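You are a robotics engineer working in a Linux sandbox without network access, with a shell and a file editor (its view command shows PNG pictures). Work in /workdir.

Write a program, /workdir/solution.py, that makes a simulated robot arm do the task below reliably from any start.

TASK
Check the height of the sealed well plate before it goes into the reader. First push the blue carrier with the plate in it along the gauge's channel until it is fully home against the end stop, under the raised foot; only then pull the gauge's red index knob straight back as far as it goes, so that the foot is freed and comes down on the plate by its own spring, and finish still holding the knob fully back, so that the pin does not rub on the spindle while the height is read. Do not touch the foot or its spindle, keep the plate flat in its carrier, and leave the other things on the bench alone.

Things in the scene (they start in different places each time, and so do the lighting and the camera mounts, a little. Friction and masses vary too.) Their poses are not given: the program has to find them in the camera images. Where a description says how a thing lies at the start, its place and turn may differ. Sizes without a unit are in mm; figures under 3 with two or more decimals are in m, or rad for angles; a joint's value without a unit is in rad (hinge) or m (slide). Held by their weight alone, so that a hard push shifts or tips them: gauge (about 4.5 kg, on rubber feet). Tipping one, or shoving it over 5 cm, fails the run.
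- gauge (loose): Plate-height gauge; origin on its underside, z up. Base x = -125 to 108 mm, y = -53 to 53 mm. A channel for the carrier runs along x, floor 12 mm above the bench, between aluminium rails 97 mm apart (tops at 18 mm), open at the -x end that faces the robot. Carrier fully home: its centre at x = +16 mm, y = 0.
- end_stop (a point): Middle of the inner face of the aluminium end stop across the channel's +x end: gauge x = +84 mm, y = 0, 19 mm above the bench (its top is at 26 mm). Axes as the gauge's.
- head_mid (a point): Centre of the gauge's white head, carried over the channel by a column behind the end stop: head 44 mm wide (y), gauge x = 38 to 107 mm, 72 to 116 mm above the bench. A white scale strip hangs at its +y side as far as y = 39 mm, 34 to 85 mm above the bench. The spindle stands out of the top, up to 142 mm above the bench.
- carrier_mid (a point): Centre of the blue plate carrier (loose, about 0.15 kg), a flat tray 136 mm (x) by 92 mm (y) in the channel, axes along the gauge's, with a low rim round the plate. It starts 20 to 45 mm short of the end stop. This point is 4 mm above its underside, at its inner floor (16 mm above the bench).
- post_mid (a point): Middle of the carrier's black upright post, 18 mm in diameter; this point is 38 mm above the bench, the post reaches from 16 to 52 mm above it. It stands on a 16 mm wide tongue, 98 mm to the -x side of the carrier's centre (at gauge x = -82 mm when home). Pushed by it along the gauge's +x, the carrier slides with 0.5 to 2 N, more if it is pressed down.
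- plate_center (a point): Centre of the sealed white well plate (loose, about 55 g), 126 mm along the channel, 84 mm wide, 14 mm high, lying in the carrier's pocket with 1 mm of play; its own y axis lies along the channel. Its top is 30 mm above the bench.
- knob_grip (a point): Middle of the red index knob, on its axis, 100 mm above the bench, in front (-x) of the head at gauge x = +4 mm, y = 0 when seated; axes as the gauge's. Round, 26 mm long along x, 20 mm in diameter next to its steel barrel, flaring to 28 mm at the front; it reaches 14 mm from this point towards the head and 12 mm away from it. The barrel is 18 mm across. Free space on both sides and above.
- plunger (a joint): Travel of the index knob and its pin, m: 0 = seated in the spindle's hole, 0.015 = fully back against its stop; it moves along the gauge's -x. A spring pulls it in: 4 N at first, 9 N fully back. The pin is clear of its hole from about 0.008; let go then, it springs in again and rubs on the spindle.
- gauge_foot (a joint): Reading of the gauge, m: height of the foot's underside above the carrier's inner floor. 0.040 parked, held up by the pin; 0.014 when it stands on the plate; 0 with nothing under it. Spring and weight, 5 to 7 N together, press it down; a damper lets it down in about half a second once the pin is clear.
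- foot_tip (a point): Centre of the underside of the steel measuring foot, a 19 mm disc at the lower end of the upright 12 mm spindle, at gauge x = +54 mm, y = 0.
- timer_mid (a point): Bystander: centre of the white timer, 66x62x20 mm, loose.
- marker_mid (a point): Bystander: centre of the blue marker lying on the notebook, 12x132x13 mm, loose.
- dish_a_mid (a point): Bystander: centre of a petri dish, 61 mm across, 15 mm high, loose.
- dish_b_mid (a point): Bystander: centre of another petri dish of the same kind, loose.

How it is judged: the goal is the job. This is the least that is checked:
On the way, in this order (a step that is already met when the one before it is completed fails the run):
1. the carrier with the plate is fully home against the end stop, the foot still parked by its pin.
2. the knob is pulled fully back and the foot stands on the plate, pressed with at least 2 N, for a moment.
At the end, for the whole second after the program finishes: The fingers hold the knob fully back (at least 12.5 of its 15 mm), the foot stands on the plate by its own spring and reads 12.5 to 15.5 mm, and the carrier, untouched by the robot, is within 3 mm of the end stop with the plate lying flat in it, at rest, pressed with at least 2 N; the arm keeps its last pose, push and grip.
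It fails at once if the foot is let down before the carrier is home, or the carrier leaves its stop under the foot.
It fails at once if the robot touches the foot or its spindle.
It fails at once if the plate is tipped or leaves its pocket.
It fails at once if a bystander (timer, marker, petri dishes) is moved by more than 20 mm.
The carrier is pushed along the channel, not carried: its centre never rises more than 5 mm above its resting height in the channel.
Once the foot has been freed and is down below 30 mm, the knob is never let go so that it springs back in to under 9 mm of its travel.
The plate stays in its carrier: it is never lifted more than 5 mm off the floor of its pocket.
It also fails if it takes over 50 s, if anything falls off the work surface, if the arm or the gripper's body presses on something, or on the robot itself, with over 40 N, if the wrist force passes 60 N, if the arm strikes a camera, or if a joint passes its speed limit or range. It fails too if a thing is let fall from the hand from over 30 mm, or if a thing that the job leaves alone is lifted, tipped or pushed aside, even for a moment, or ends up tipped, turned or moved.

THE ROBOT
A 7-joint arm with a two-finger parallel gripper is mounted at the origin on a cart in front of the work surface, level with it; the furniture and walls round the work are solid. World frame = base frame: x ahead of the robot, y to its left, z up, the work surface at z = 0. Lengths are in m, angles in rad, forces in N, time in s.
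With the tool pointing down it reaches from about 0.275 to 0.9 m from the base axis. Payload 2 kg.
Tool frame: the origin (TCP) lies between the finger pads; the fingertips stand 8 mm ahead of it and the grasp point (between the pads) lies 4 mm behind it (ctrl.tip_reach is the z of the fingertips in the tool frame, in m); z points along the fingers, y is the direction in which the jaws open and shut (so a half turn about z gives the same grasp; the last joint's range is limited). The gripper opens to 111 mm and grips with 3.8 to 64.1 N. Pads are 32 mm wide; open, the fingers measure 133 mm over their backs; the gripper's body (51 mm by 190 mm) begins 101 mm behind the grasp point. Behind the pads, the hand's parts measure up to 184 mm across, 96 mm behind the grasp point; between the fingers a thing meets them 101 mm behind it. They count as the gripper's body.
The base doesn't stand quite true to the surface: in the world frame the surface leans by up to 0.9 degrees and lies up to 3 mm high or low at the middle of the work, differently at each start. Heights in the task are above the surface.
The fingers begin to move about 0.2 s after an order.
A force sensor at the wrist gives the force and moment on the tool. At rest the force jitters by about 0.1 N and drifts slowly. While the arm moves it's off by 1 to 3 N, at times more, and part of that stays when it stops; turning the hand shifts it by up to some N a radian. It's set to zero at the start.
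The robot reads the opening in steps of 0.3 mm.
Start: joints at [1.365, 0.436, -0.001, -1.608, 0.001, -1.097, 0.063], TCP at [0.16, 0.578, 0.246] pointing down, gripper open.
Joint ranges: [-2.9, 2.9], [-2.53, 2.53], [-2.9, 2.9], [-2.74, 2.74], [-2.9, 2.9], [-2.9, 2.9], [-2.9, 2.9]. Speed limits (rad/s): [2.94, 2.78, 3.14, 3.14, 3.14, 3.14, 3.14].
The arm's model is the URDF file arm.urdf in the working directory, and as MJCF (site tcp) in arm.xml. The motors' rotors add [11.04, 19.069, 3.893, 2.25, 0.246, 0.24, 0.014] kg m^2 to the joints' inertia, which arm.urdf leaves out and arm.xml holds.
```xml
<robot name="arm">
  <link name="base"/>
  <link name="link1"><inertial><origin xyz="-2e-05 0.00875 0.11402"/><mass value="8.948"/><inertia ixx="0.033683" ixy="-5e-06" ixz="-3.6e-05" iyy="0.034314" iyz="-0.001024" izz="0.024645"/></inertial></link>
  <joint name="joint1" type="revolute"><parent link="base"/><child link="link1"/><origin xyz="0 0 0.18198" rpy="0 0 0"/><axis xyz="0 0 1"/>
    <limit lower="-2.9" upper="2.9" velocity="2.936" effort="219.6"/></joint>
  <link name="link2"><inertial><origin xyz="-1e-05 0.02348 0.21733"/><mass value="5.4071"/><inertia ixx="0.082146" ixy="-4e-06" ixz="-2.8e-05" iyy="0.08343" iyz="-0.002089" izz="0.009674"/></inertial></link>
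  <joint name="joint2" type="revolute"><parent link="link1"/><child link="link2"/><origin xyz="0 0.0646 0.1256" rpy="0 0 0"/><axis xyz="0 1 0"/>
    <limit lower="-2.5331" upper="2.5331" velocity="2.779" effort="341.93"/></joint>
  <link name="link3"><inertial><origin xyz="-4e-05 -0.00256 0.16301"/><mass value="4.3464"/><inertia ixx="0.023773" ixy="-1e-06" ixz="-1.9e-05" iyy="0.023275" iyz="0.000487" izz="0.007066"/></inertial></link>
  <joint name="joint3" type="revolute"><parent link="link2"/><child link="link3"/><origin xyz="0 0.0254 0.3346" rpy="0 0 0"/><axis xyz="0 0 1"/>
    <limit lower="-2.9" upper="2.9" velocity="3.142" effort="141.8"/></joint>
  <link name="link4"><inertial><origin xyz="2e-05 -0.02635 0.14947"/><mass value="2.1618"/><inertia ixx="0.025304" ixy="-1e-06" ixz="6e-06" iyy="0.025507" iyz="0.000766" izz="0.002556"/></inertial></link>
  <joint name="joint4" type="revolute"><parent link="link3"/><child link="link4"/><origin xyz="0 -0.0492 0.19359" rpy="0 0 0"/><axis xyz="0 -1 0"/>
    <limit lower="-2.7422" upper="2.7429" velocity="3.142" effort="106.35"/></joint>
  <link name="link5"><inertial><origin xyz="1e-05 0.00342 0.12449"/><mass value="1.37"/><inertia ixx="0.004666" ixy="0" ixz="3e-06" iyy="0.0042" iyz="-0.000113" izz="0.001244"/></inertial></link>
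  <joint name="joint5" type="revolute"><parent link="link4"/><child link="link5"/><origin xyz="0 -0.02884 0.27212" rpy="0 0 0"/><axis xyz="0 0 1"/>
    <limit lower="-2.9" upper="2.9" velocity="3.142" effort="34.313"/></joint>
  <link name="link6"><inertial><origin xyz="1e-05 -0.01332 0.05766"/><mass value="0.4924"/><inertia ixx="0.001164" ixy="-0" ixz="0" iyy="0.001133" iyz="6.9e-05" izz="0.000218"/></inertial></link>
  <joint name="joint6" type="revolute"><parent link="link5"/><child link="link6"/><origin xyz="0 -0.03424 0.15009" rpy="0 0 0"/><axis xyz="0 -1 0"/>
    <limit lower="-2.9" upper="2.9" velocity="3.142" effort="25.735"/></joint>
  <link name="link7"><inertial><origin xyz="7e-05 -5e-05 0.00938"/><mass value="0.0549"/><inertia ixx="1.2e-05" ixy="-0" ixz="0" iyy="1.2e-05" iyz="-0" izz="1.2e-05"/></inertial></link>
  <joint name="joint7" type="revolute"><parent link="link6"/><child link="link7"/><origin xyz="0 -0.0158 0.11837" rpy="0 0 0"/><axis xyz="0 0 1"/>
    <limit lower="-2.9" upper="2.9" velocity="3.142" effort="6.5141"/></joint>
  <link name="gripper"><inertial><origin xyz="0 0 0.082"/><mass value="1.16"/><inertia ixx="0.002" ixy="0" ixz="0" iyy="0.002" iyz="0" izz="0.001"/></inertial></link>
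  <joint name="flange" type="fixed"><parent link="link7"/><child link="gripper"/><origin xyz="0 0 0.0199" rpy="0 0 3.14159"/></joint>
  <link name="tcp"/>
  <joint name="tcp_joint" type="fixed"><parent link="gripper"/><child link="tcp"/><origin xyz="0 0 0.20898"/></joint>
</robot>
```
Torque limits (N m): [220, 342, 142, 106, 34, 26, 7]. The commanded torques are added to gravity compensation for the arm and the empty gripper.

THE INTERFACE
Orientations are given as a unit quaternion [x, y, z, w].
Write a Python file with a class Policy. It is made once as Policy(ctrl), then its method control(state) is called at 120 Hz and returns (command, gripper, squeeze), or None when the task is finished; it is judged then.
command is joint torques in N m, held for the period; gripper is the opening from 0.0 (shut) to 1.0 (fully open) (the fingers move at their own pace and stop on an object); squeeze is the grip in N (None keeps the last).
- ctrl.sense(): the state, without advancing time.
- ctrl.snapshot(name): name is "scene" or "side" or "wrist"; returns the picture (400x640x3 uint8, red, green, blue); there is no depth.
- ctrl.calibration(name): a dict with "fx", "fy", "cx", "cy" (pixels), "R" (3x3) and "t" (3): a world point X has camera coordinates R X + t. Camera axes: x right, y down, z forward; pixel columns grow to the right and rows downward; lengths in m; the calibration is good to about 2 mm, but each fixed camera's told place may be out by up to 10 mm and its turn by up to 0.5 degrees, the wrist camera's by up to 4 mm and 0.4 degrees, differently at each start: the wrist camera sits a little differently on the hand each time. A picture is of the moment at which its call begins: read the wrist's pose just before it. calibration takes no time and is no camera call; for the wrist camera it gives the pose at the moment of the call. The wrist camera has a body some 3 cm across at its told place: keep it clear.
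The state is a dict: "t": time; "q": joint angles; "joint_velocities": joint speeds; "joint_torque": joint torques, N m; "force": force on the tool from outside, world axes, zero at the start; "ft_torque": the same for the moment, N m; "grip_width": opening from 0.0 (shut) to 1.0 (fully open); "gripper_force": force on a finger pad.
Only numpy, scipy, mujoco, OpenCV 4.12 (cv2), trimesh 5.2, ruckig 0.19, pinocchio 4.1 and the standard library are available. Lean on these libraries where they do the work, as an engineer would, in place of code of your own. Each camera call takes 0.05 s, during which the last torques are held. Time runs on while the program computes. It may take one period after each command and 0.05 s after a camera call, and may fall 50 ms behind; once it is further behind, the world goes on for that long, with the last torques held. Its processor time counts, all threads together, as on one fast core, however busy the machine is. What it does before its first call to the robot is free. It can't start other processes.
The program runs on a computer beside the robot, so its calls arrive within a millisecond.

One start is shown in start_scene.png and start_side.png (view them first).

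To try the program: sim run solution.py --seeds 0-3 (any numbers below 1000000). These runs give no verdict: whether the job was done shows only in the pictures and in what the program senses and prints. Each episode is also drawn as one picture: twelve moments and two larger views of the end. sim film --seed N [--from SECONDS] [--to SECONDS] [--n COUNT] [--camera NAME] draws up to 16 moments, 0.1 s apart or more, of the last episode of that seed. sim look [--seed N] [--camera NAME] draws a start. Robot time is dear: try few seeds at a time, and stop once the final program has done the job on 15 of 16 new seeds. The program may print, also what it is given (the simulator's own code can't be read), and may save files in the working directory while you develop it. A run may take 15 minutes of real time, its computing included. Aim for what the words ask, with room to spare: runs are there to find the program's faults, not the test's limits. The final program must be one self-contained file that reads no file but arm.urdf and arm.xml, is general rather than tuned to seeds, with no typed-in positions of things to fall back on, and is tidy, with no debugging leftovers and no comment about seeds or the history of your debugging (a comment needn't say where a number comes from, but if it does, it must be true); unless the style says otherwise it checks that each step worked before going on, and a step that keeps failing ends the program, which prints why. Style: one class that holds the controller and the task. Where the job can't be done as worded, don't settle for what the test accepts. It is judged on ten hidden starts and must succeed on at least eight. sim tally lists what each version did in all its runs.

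View /workdir/start_scene.png

View /workdir/start_side.png

```bash
cd /workdir; ls -la; cat arm.xml; sim --help; nproc
```

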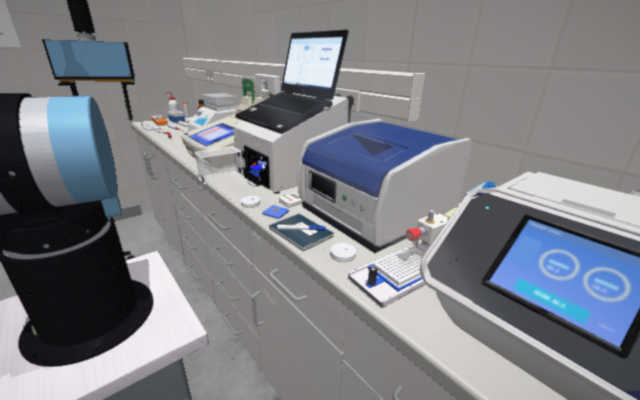

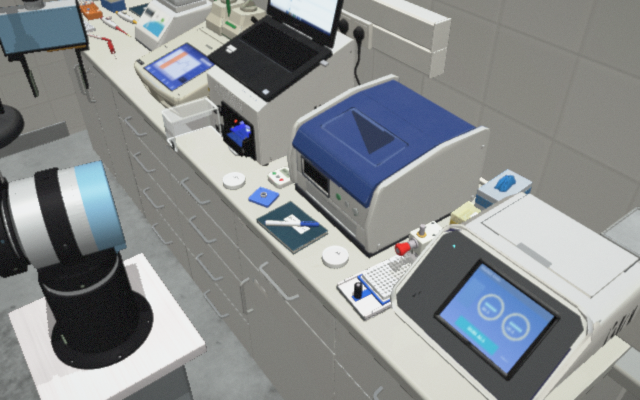

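```text
total 752
drwxr-xr-x  3 agent agent   4096 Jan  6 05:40 .
drwxr-xr-x 23 root  root    4096 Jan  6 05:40 ..
-rw-r--r--  1 agent agent   3482 Jan  1  1970 arm.urdf
-rw-r--r--  1 agent agent   2414 Jan  1  1970 arm.xml
drwxr-xr-x  2 agent agent   4096 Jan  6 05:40 pics
-rw-r--r--  1 agent agent 339188 Jan  1  1970 start_scene.png
-rw-r--r--  1 agent agent 407721 Jan  1  1970 start_side.png
<mujoco model="arm">
  <compiler angle="radian" eulerseq="XYZ"/>
  <worldbody>
    <body name="link1" pos="0 0 0.18198" euler="0 0 0">
      <joint name="joint1" axis="0 0 1" range="-2.9 2.9" armature="11"/>
      <inertial pos="-2e-05 0.00875 0.11402" mass="8.948" fullinertia="0.033683 0.034314 0.024645 -5e-06 -3.6e-05 -0.001024"/>
      <body name="link2" pos="0 0.0646 0.1256" euler="0 0 0">
        <joint name="joint2" axis="0 1 0" range="-2.5331 2.5331" armature="19.1"/>
        <inertial pos="-1e-05 0.02348 0.21733" mass="5.4071" fullinertia="0.082146 0.08343 0.009674 -4e-06 -2.8e-05 -0.002089"/>
        <body name="link3" pos="0 0.0254 0.3346" euler="0 0 0">
          <joint name="joint3" axis="0 0 1" range="-2.9 2.9" armature="3.89"/>
          <inertial pos="-4e-05 -0.00256 0.16301" mass="4.3464" fullinertia="0.023773 0.023275 0.007066 -1e-06 -1.9e-05 0.000487"/>
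          <body name="link4" pos="0 -0.0492 0.19359" euler="0 0 0">
            <joint name="joint4" axis="0 -1 0" range="-2.7422 2.7429" armature="2.25"/>
            <inertial pos="2e-05 -0.02635 0.14947" mass="2.1618" fullinertia="0.025304 0.025507 0.002556 -1e-06 6e-06 0.000766"/>
            <body name="link5" pos="0 -0.02884 0.27212" euler="0 0 0">
              <joint name="joint5" axis="0 0 1" range="-2.9 2.9" armature="0.246"/>
              <inertial pos="1e-05 0.00342 0.12449" mass="1.37" fullinertia="0.004666 0.0042 0.001244 0 3e-06 -0.000113"/>
              <body name="link6" pos="0 -0.03424 0.15009" euler="0 0 0">
                <joint name="joint6" axis="0 -1 0" range="-2.9 2.9" armature="0.24"/>
                <inertial pos="1e-05 -0.01332 0.05766" mass="0.4924" fullinertia="0.001164 0.001133 0.000218 -0 0 6.9e-05"/>
                <body name="link7" pos="0 -0.0158 0.11837" euler="0 0 0">
                  <joint name="joint7" axis="0 0 1" range="-2.9 2.9" armature="0.0138"/>
                  <inertial pos="7e-05 -5e-05 0.00938" mass="0.0549" fullinertia="1.2e-05 1.2e-05 1.2e-05 -0 0 -0"/>
                  <body name="gripper" pos="0 0 0.0199" euler="0 0 3.14159">
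                    <inertial pos="0 0 0.082" mass="1.16" diaginertia="0.002 0.002 0.001"/>
                    <site name="tcp" pos="0 0 0.20898"/>
                  </body>
                </body>
              </body>
            </body>
          </body>
        </body>
      </body>
    </body>
  </worldbody>
</mujoco>usage: sim [-h] {run,look,film,tally} ...

positional arguments:
  {run,look,film,tally}

options:
  -h, --help            show this help message and exit
4
```

```bash
cd /workdir; sim run --help; sim look --help; sim film --help; for s in 1 2 3; do sim look --seed $s --camera side; done; sim look --seed 0 --camera wrist; ls pics
```

```bash
cd /workdir; mkdir -p dev; cat > probe.py <<'E'
import numpy as np, cv2, pickle, time
class Policy:
    def __init__(s, ctrl):
        s.c=ctrl
    def control(s, st):
        d={'st':st,'tip':s.c.tip_reach}
        print(st, [a for a in dir(s.c) if not a.startswith('_')])
        for n in ('scene','side','wrist'):
            d[n]=(s.c.calibration(n), s.c.snapshot(n))
            k=d[n][0]; print(n,k, -np.array(k['R']).T@np.array(k['t']))
        pickle.dump(d,open('dev/start_%d.pkl'%(time.time()*10),'wb'))
        return None
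E
sim run probe.py --seeds 0-1; ls dev pics
```

```text
usage: sim run [-h] [--seeds SEEDS] [--film] program

positional arguments:
  program

options:
  -h, --help     show this help message and exit
  --seeds SEEDS
  --film
usage: sim look [-h] [--seed SEED] [--camera CAMERA]

options:
  -h, --help       show this help message and exit
  --seed SEED
  --camera CAMERA
usage: sim film [-h] [--seed SEED] [--from START] [--to STOP] [--n N]
                [--camera CAMERA]

options:
  -h, --help       show this help message and exit
  --seed SEED
  --from START
  --to STOP
  --n N
  --camera CAMERA
picture: /workdir/pics/look_1.png
picture: /workdir/pics/look_2.png
picture: /workdir/pics/look_3.png
picture: /workdir/pics/look_4.png
look_1.png
look_2.png
look_3.png
look_4.png
```

```text
seed 0: ran (1.45 s)
  peaks (forces smoothed over 0.04 s; joint_speed as a share of its limit): {'wrist_N': 0.03, 'joint_speed': 0.0}
  printed:
    {'t': 0.0, 'q': array([ 1.36539134e+00,  4.36970701e-01, -1.11377605e-03, -1.60899972e+00,
            7.13166955e-04, -1.09712523e+00,  6.30166255e-02]), 'joint_velocities': array([-8.88542296e-04, -3.68289201e-04, -7.32214617e-04, -2.88824638e-05,
            4.16923963e-04,  1.36221272e-03,  1.35208395e-04]), 'joint_torque': array([-2.06975357e-02, -3.95717154e+01, -2.12879982e+00,  1.38288763e+01,
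           -7.04572287e-01, -2.20860162e-02,  4.50189301e-03]), 'force': array([0., 0., 0.]), 'ft_torque': array([-0.00163119, -0.00105512, -0.00245358]), 'gripper_force': 0.0, 'grip_width': 0.999172513041914} ['IKError', 'calibration', 'sense', 'snapshot', 'tip_reach']
    scene {'fx': 312.9824844999951, 'fy': 312.9824844999951, 'cx': 320.3926448442672, 'cy': 201.4644824368754, 'R': array([[ 0.75741067, -0.65178574, -0.03878702],
           [-0.28079029, -0.27151196, -0.92056399],
           [ 0.58947934,  0.70813601, -0.38866116]]), 't': array([-0.42049553,  0.22783489,  0.57425318])} [ 0.04395123 -0.61886245  0.41661674]
    side {'fx': 557.7327675296907, 'fy': 557.7327675296907, 'cx': 317.314877989818, 'cy': 188.73378436748294, 'R': array([[ 0.78538145, -0.61838925, -0.02776167],
           [-0.40595901, -0.48069181, -0.77725972],
           [ 0.46730425,  0.62171546, -0.62856712]]), 't': array([-0.43535826,  0.27676637,  1.12615165])} [-0.07197735 -0.83632743  0.91089497]
    wrist {'fx': 332.8552442820652, 'fy': 332.8552442820652, 'cx': 318.88300248618833, 'cy': 196.89701869641365, 'R': array([[ 9.64142909e-01, -2.65382718e-01, -6.81705484e-04],
           [-2.57640464e-01, -9.36624887e-01,  2.37392527e-01],
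           [-6.36383763e-02, -2.28704686e-01, -9.71413570e-01]]), 't': array([0.01127841, 0.5505436 , 0.58193875])} [0.16800195 0.65173805 0.43461595]
seed 1: ran (1.45 s)
  peaks (forces smoothed over 0.04 s; joint_speed as a share of its limit): {'wrist_N': 0.04, 'joint_speed': 0.0}
  printed:
    {'t': 0.0, 'q': array([ 1.36541500e+00,  4.36972202e-01, -1.12731615e-03, -1.60901644e+00,
            7.25656778e-04, -1.09711267e+00,  6.29956695e-02]), 'joint_velocities': array([-7.59509505e-04, -4.05528637e-05,  9.51583754e-04,  7.34563953e-04,
            5.27723775e-04,  6.90811043e-04,  3.87219329e-04]), 'joint_torque': array([-5.16531515e-01, -3.90579570e+01, -2.23865625e+00,  1.39475795e+01,
           -7.31955470e-01,  1.43691924e-02,  4.45073506e-03]), 'force': array([0., 0., 0.]), 'ft_torque': array([ 0.00242121, -0.00553962,  0.00163895]), 'gripper_force': 0.0, 'grip_width': 0.999172513041914} ['IKError', 'calibration', 'sense', 'snapshot', 'tip_reach']
    scene {'fx': 312.9824844999951, 'fy': 312.9824844999951, 'cx': 320.3926448442672, 'cy': 201.4644824368754, 'R': array([[ 0.7581718 , -0.6519282 , -0.01285074],
           [-0.27157096, -0.29778828, -0.91518925],
           [ 0.59281088,  0.69736057, -0.40281944]]), 't': array([-0.43352619,  0.22900564,  0.54639228])} [ 0.06697133 -0.59546519  0.4241098 ]
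    side {'fx': 557.7327675296907, 'fy': 557.7327675296907, 'cx': 317.314877989818, 'cy': 188.73378436748294, 'R': array([[ 0.79230852, -0.60985089, -0.01814111],
           [-0.4168008 , -0.51930823, -0.74605366],
           [ 0.44556066,  0.5986659 , -0.66563867]]), 't': array([-0.45102992,  0.26079917,  1.14206917])} [-0.04280494 -0.82334372  0.94659339]
    wrist {'fx': 332.8552442820652, 'fy': 332.8552442820652, 'cx': 318.88300248618833, 'cy': 196.89701869641365, 'R': array([[ 9.64145359e-01, -2.65373795e-01, -6.89977941e-04],
           [-2.57629049e-01, -9.36624722e-01,  2.37405569e-01],
           [-6.36474671e-02, -2.28715719e-01, -9.71410377e-01]]), 't': array([0.01128566, 0.55053044, 0.58194377])} [0.16799086 0.65173502 0.43461501]
2 run
dev:
start_17992140795.pkl
start_17992140796.pkl

pics:
look_1.png
look_2.png
look_3.png
look_4.png
```

```bash
cd /workdir; for s in 4 5 6 7 8 9; do sim look --seed $s --camera side; done; python -c "
import cv2,numpy as np
ims=[cv2.imread(f'pics/look_{i}.png') for i in (1,2,3,5,6,7,8,9,10)]
print(ims[0].shape)
ims=[cv2.resize(i[160:380,280:560],None,fx=2,fy=2,interpolation=cv2.INTER_CUBIC) for i in ims]
cv2.imwrite('dev/m.png',np.vstack([np.hstack(ims[i*3:i*3+3]) for i in range(3)]))"
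```

View /workdir/dev/m.png

View /workdir/pics/look_4.png

```text
picture: /workdir/pics/look_5.png
picture: /workdir/pics/look_6.png
picture: /workdir/pics/look_7.png
picture: /workdir/pics/look_8.png
picture: /workdir/pics/look_9.png
picture: /workdir/pics/look_10.png
(400, 640, 3)
```

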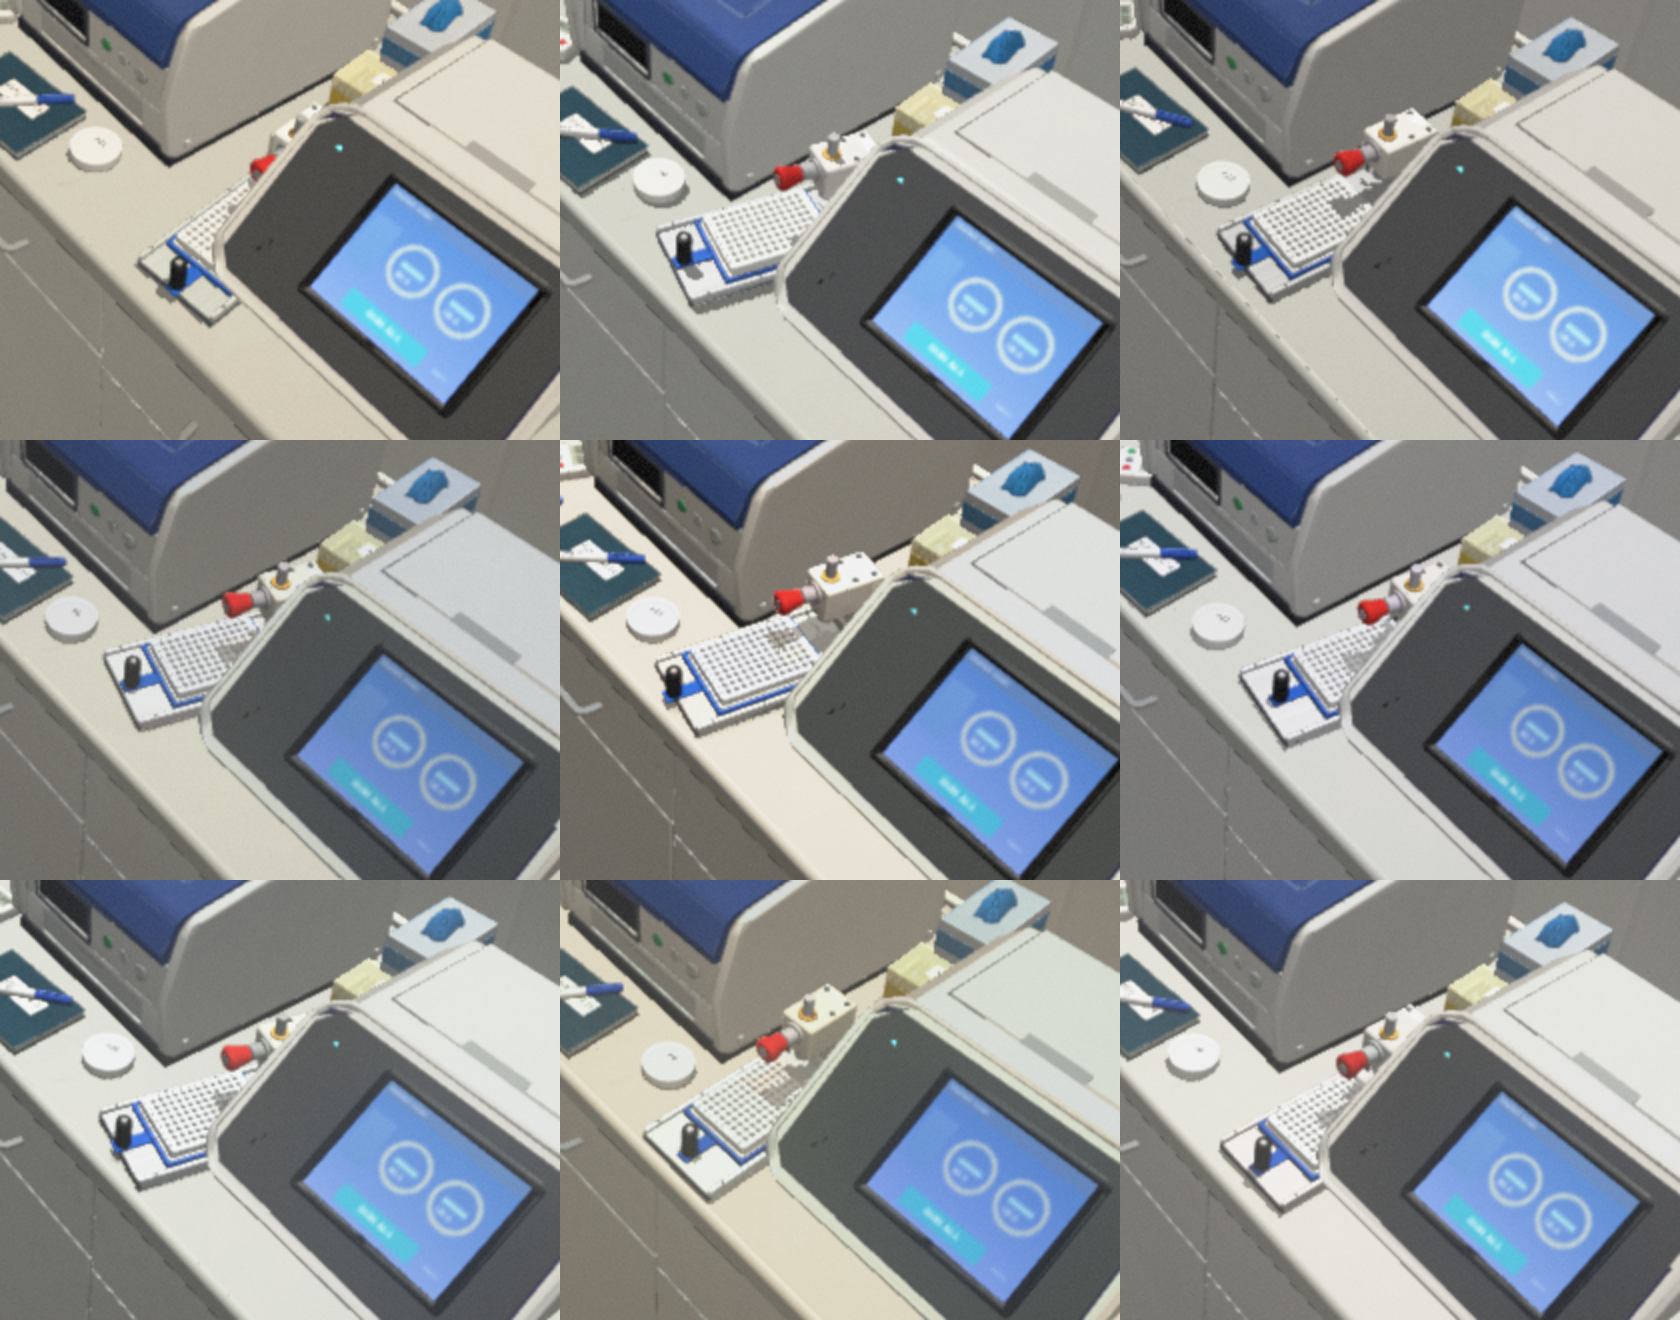

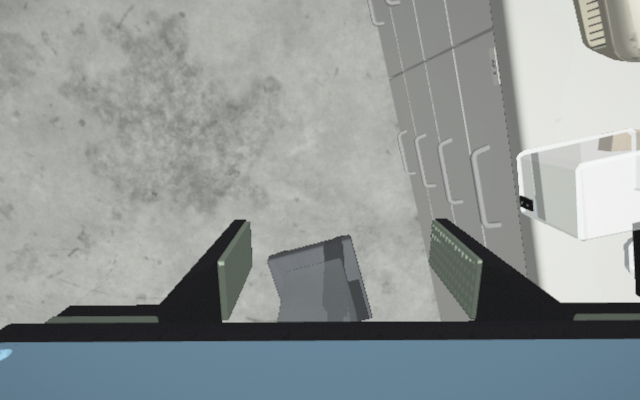

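```bash
cd /workdir; cat > dev/a.py <<'E'
import pickle,glob,numpy as np,cv2,mujoco
np.set_printoptions(precision=4,suppress=True)
fs=sorted(glob.glob('dev/start_*.pkl'))
d=pickle.load(open(fs[0],'rb'))
m=mujoco.MjModel.from_xml_path('arm.xml');D=mujoco.MjData(m);D.qpos[:]=d['st']['q'];mujoco.mj_forward(m,D)
R=D.site_xmat[0].reshape(3,3);p=D.site_xpos[0];print(R,p,d['tip'])
k=d['wrist'][0];print('cam in tool',R.T@(-k['R'].T@k['t']-p),'\n',R.T@k['R'].T)
for n in('scene','side'):
    cv2.imwrite(f'dev/{n}.png',cv2.resize(d[n][1][:,:,::-1],None,fx=2.5,fy=2.5,interpolation=cv2.INTER_CUBIC))
E
python dev/a.py
```

View /workdir/dev/scene.png

View /workdir/dev/side.png

```text
[[ 0.2665  0.9638 -0.0005]
 [ 0.9638 -0.2665 -0.0014]
 [-0.0015 -0.0001 -1.    ]] [0.1597 0.5779 0.2458] 0.008
cam in tool [ 0.0731 -0.0117 -0.189 ] 
 [[ 0.0011 -0.9718 -0.2359]
 [ 1.      0.0013 -0.0003]
 [ 0.0006 -0.2359  0.9718]]
```

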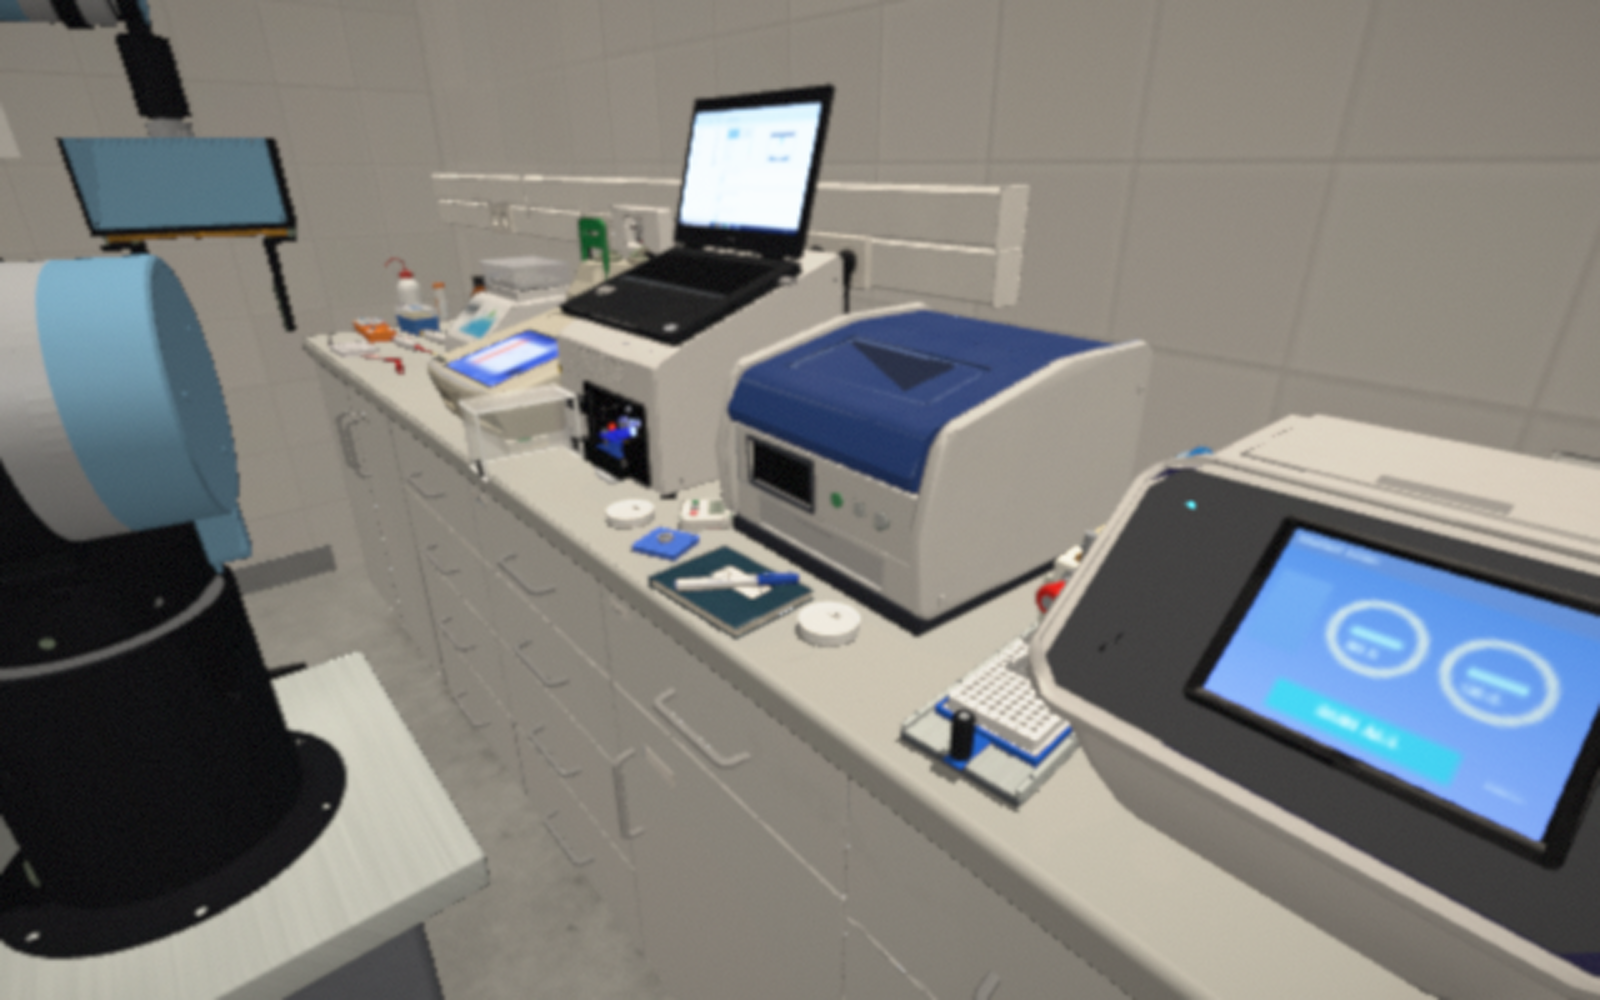

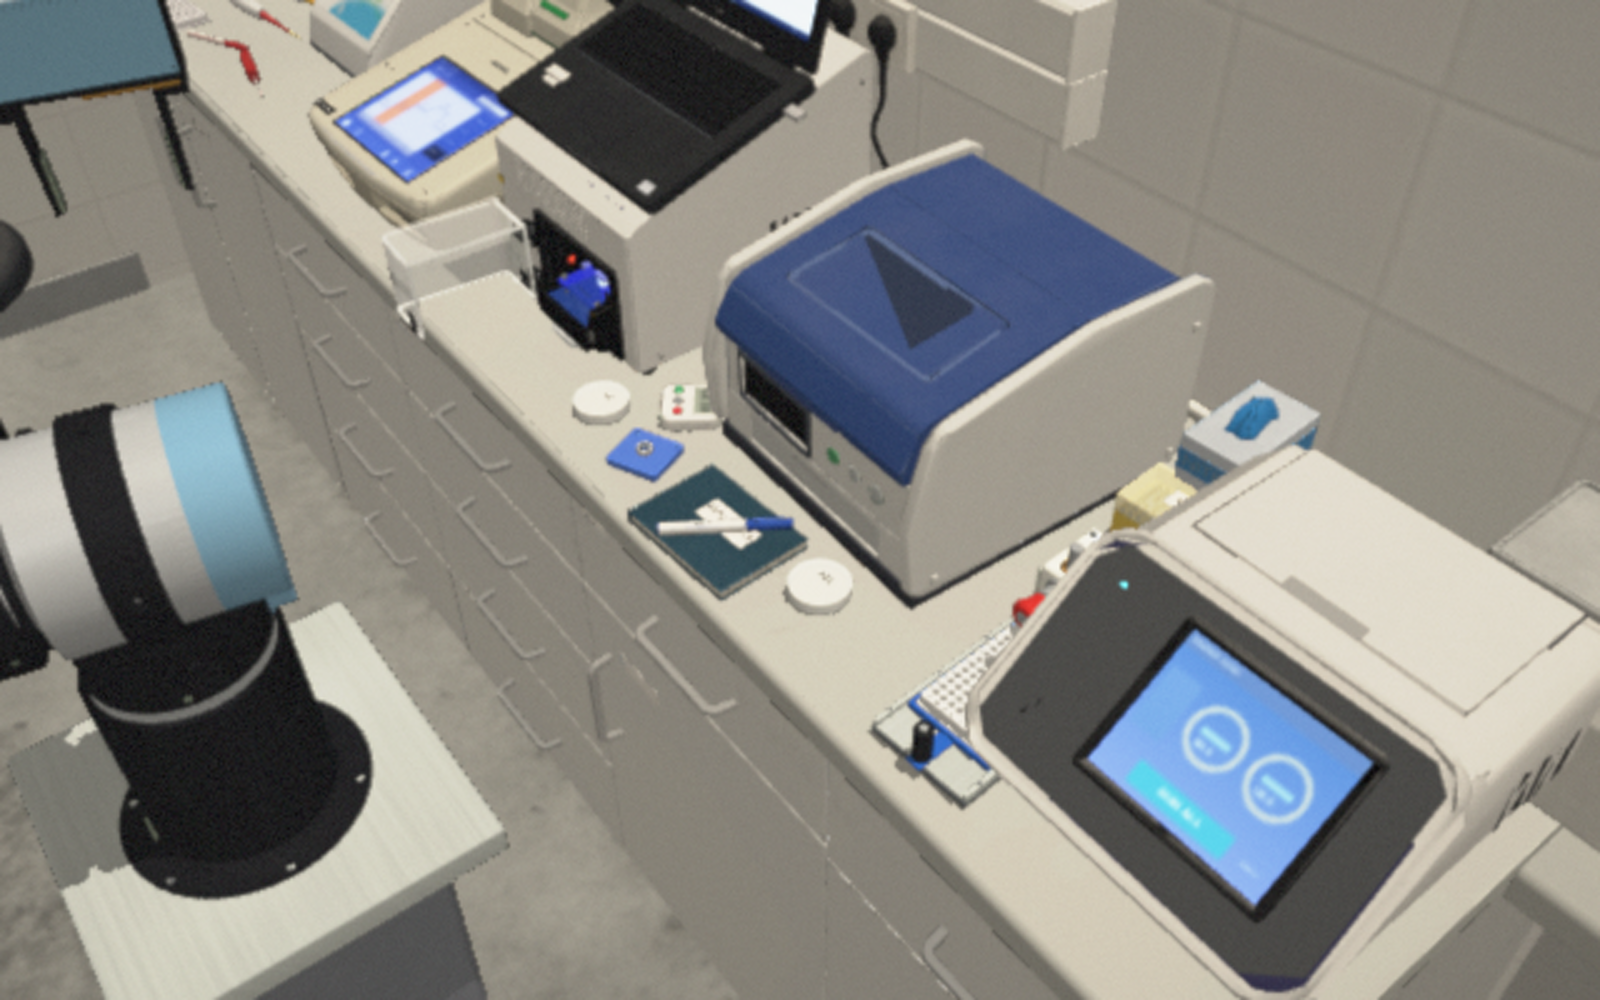

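```bash
cd /workdir; cat >> dev/a.py <<'E'
def ray(k,u,v):
    o=-k['R'].T@k['t'];r=k['R'].T@np.array([(u-k['cx'])/k['fx'],(v-k['cy'])/k['fy'],1]);return o,r/np.linalg.norm(r)
def tri(a,b):
    A=0;B=0
    for n,uv in(('scene',a),('side',b)):
        o,r=ray(d[n][0],(uv[0]+.5)/2.5-.5,(uv[1]+.5)/2.5-.5);P=np.eye(3)-np.outer(r,r);A=A+P;B=B+P@o
    return np.linalg.solve(A,B)
for n,a,b in [('reader corner',(920,632),(912,605)),('reader top front',(945,430),(940,428)),('reader top back',(1146,345),(1210,283)),('post top',(963,713),(923,724)),('knob',(1050,598),(1028,608)),('gauge corner',(1017,803),(963,800)),('gauge corner2',(902,735),(873,727)),('inst nose',(1035,665),(972,725)),('inst top',(1155,467),(1110,540)),('inst led',(1190,505),(1124,584)),('inst back',(1295,417),(1305,450)),('laptop top',(832,87),(850,-90)),('dish',(828,618),(819,580))]:
    print(n,tri(a,b))
E
python dev/a.py
```

```text
[[ 0.2665  0.9638 -0.0005]
 [ 0.9638 -0.2665 -0.0014]
 [-0.0015 -0.0001 -1.    ]] [0.1597 0.5779 0.2458] 0.008
cam in tool [ 0.0731 -0.0117 -0.189 ] 
 [[ 0.0011 -0.9718 -0.2359]
 [ 1.      0.0013 -0.0003]
 [ 0.0006 -0.2359  0.9718]]
reader corner [ 0.5498 -0.1972  0.021 ]
reader top front [ 0.5763 -0.1904  0.2102]
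reader top back [ 0.8723 -0.2141  0.241 ]
post top [ 0.4488 -0.3243  0.0576]
knob [ 0.5737 -0.3099  0.0971]
gauge corner [ 0.4515 -0.3736  0.0075]
gauge corner2 [ 0.4382 -0.2768  0.014 ]
inst nose [ 0.4294 -0.3904  0.1413]
inst top [ 0.5724 -0.3767  0.2288]
inst led [ 0.5581 -0.4078  0.2159]
inst back [ 0.77   -0.3973  0.2252]
laptop top [0.7471 0.1386 0.499 ]
dish [ 0.5041 -0.1203  0.0199]
```

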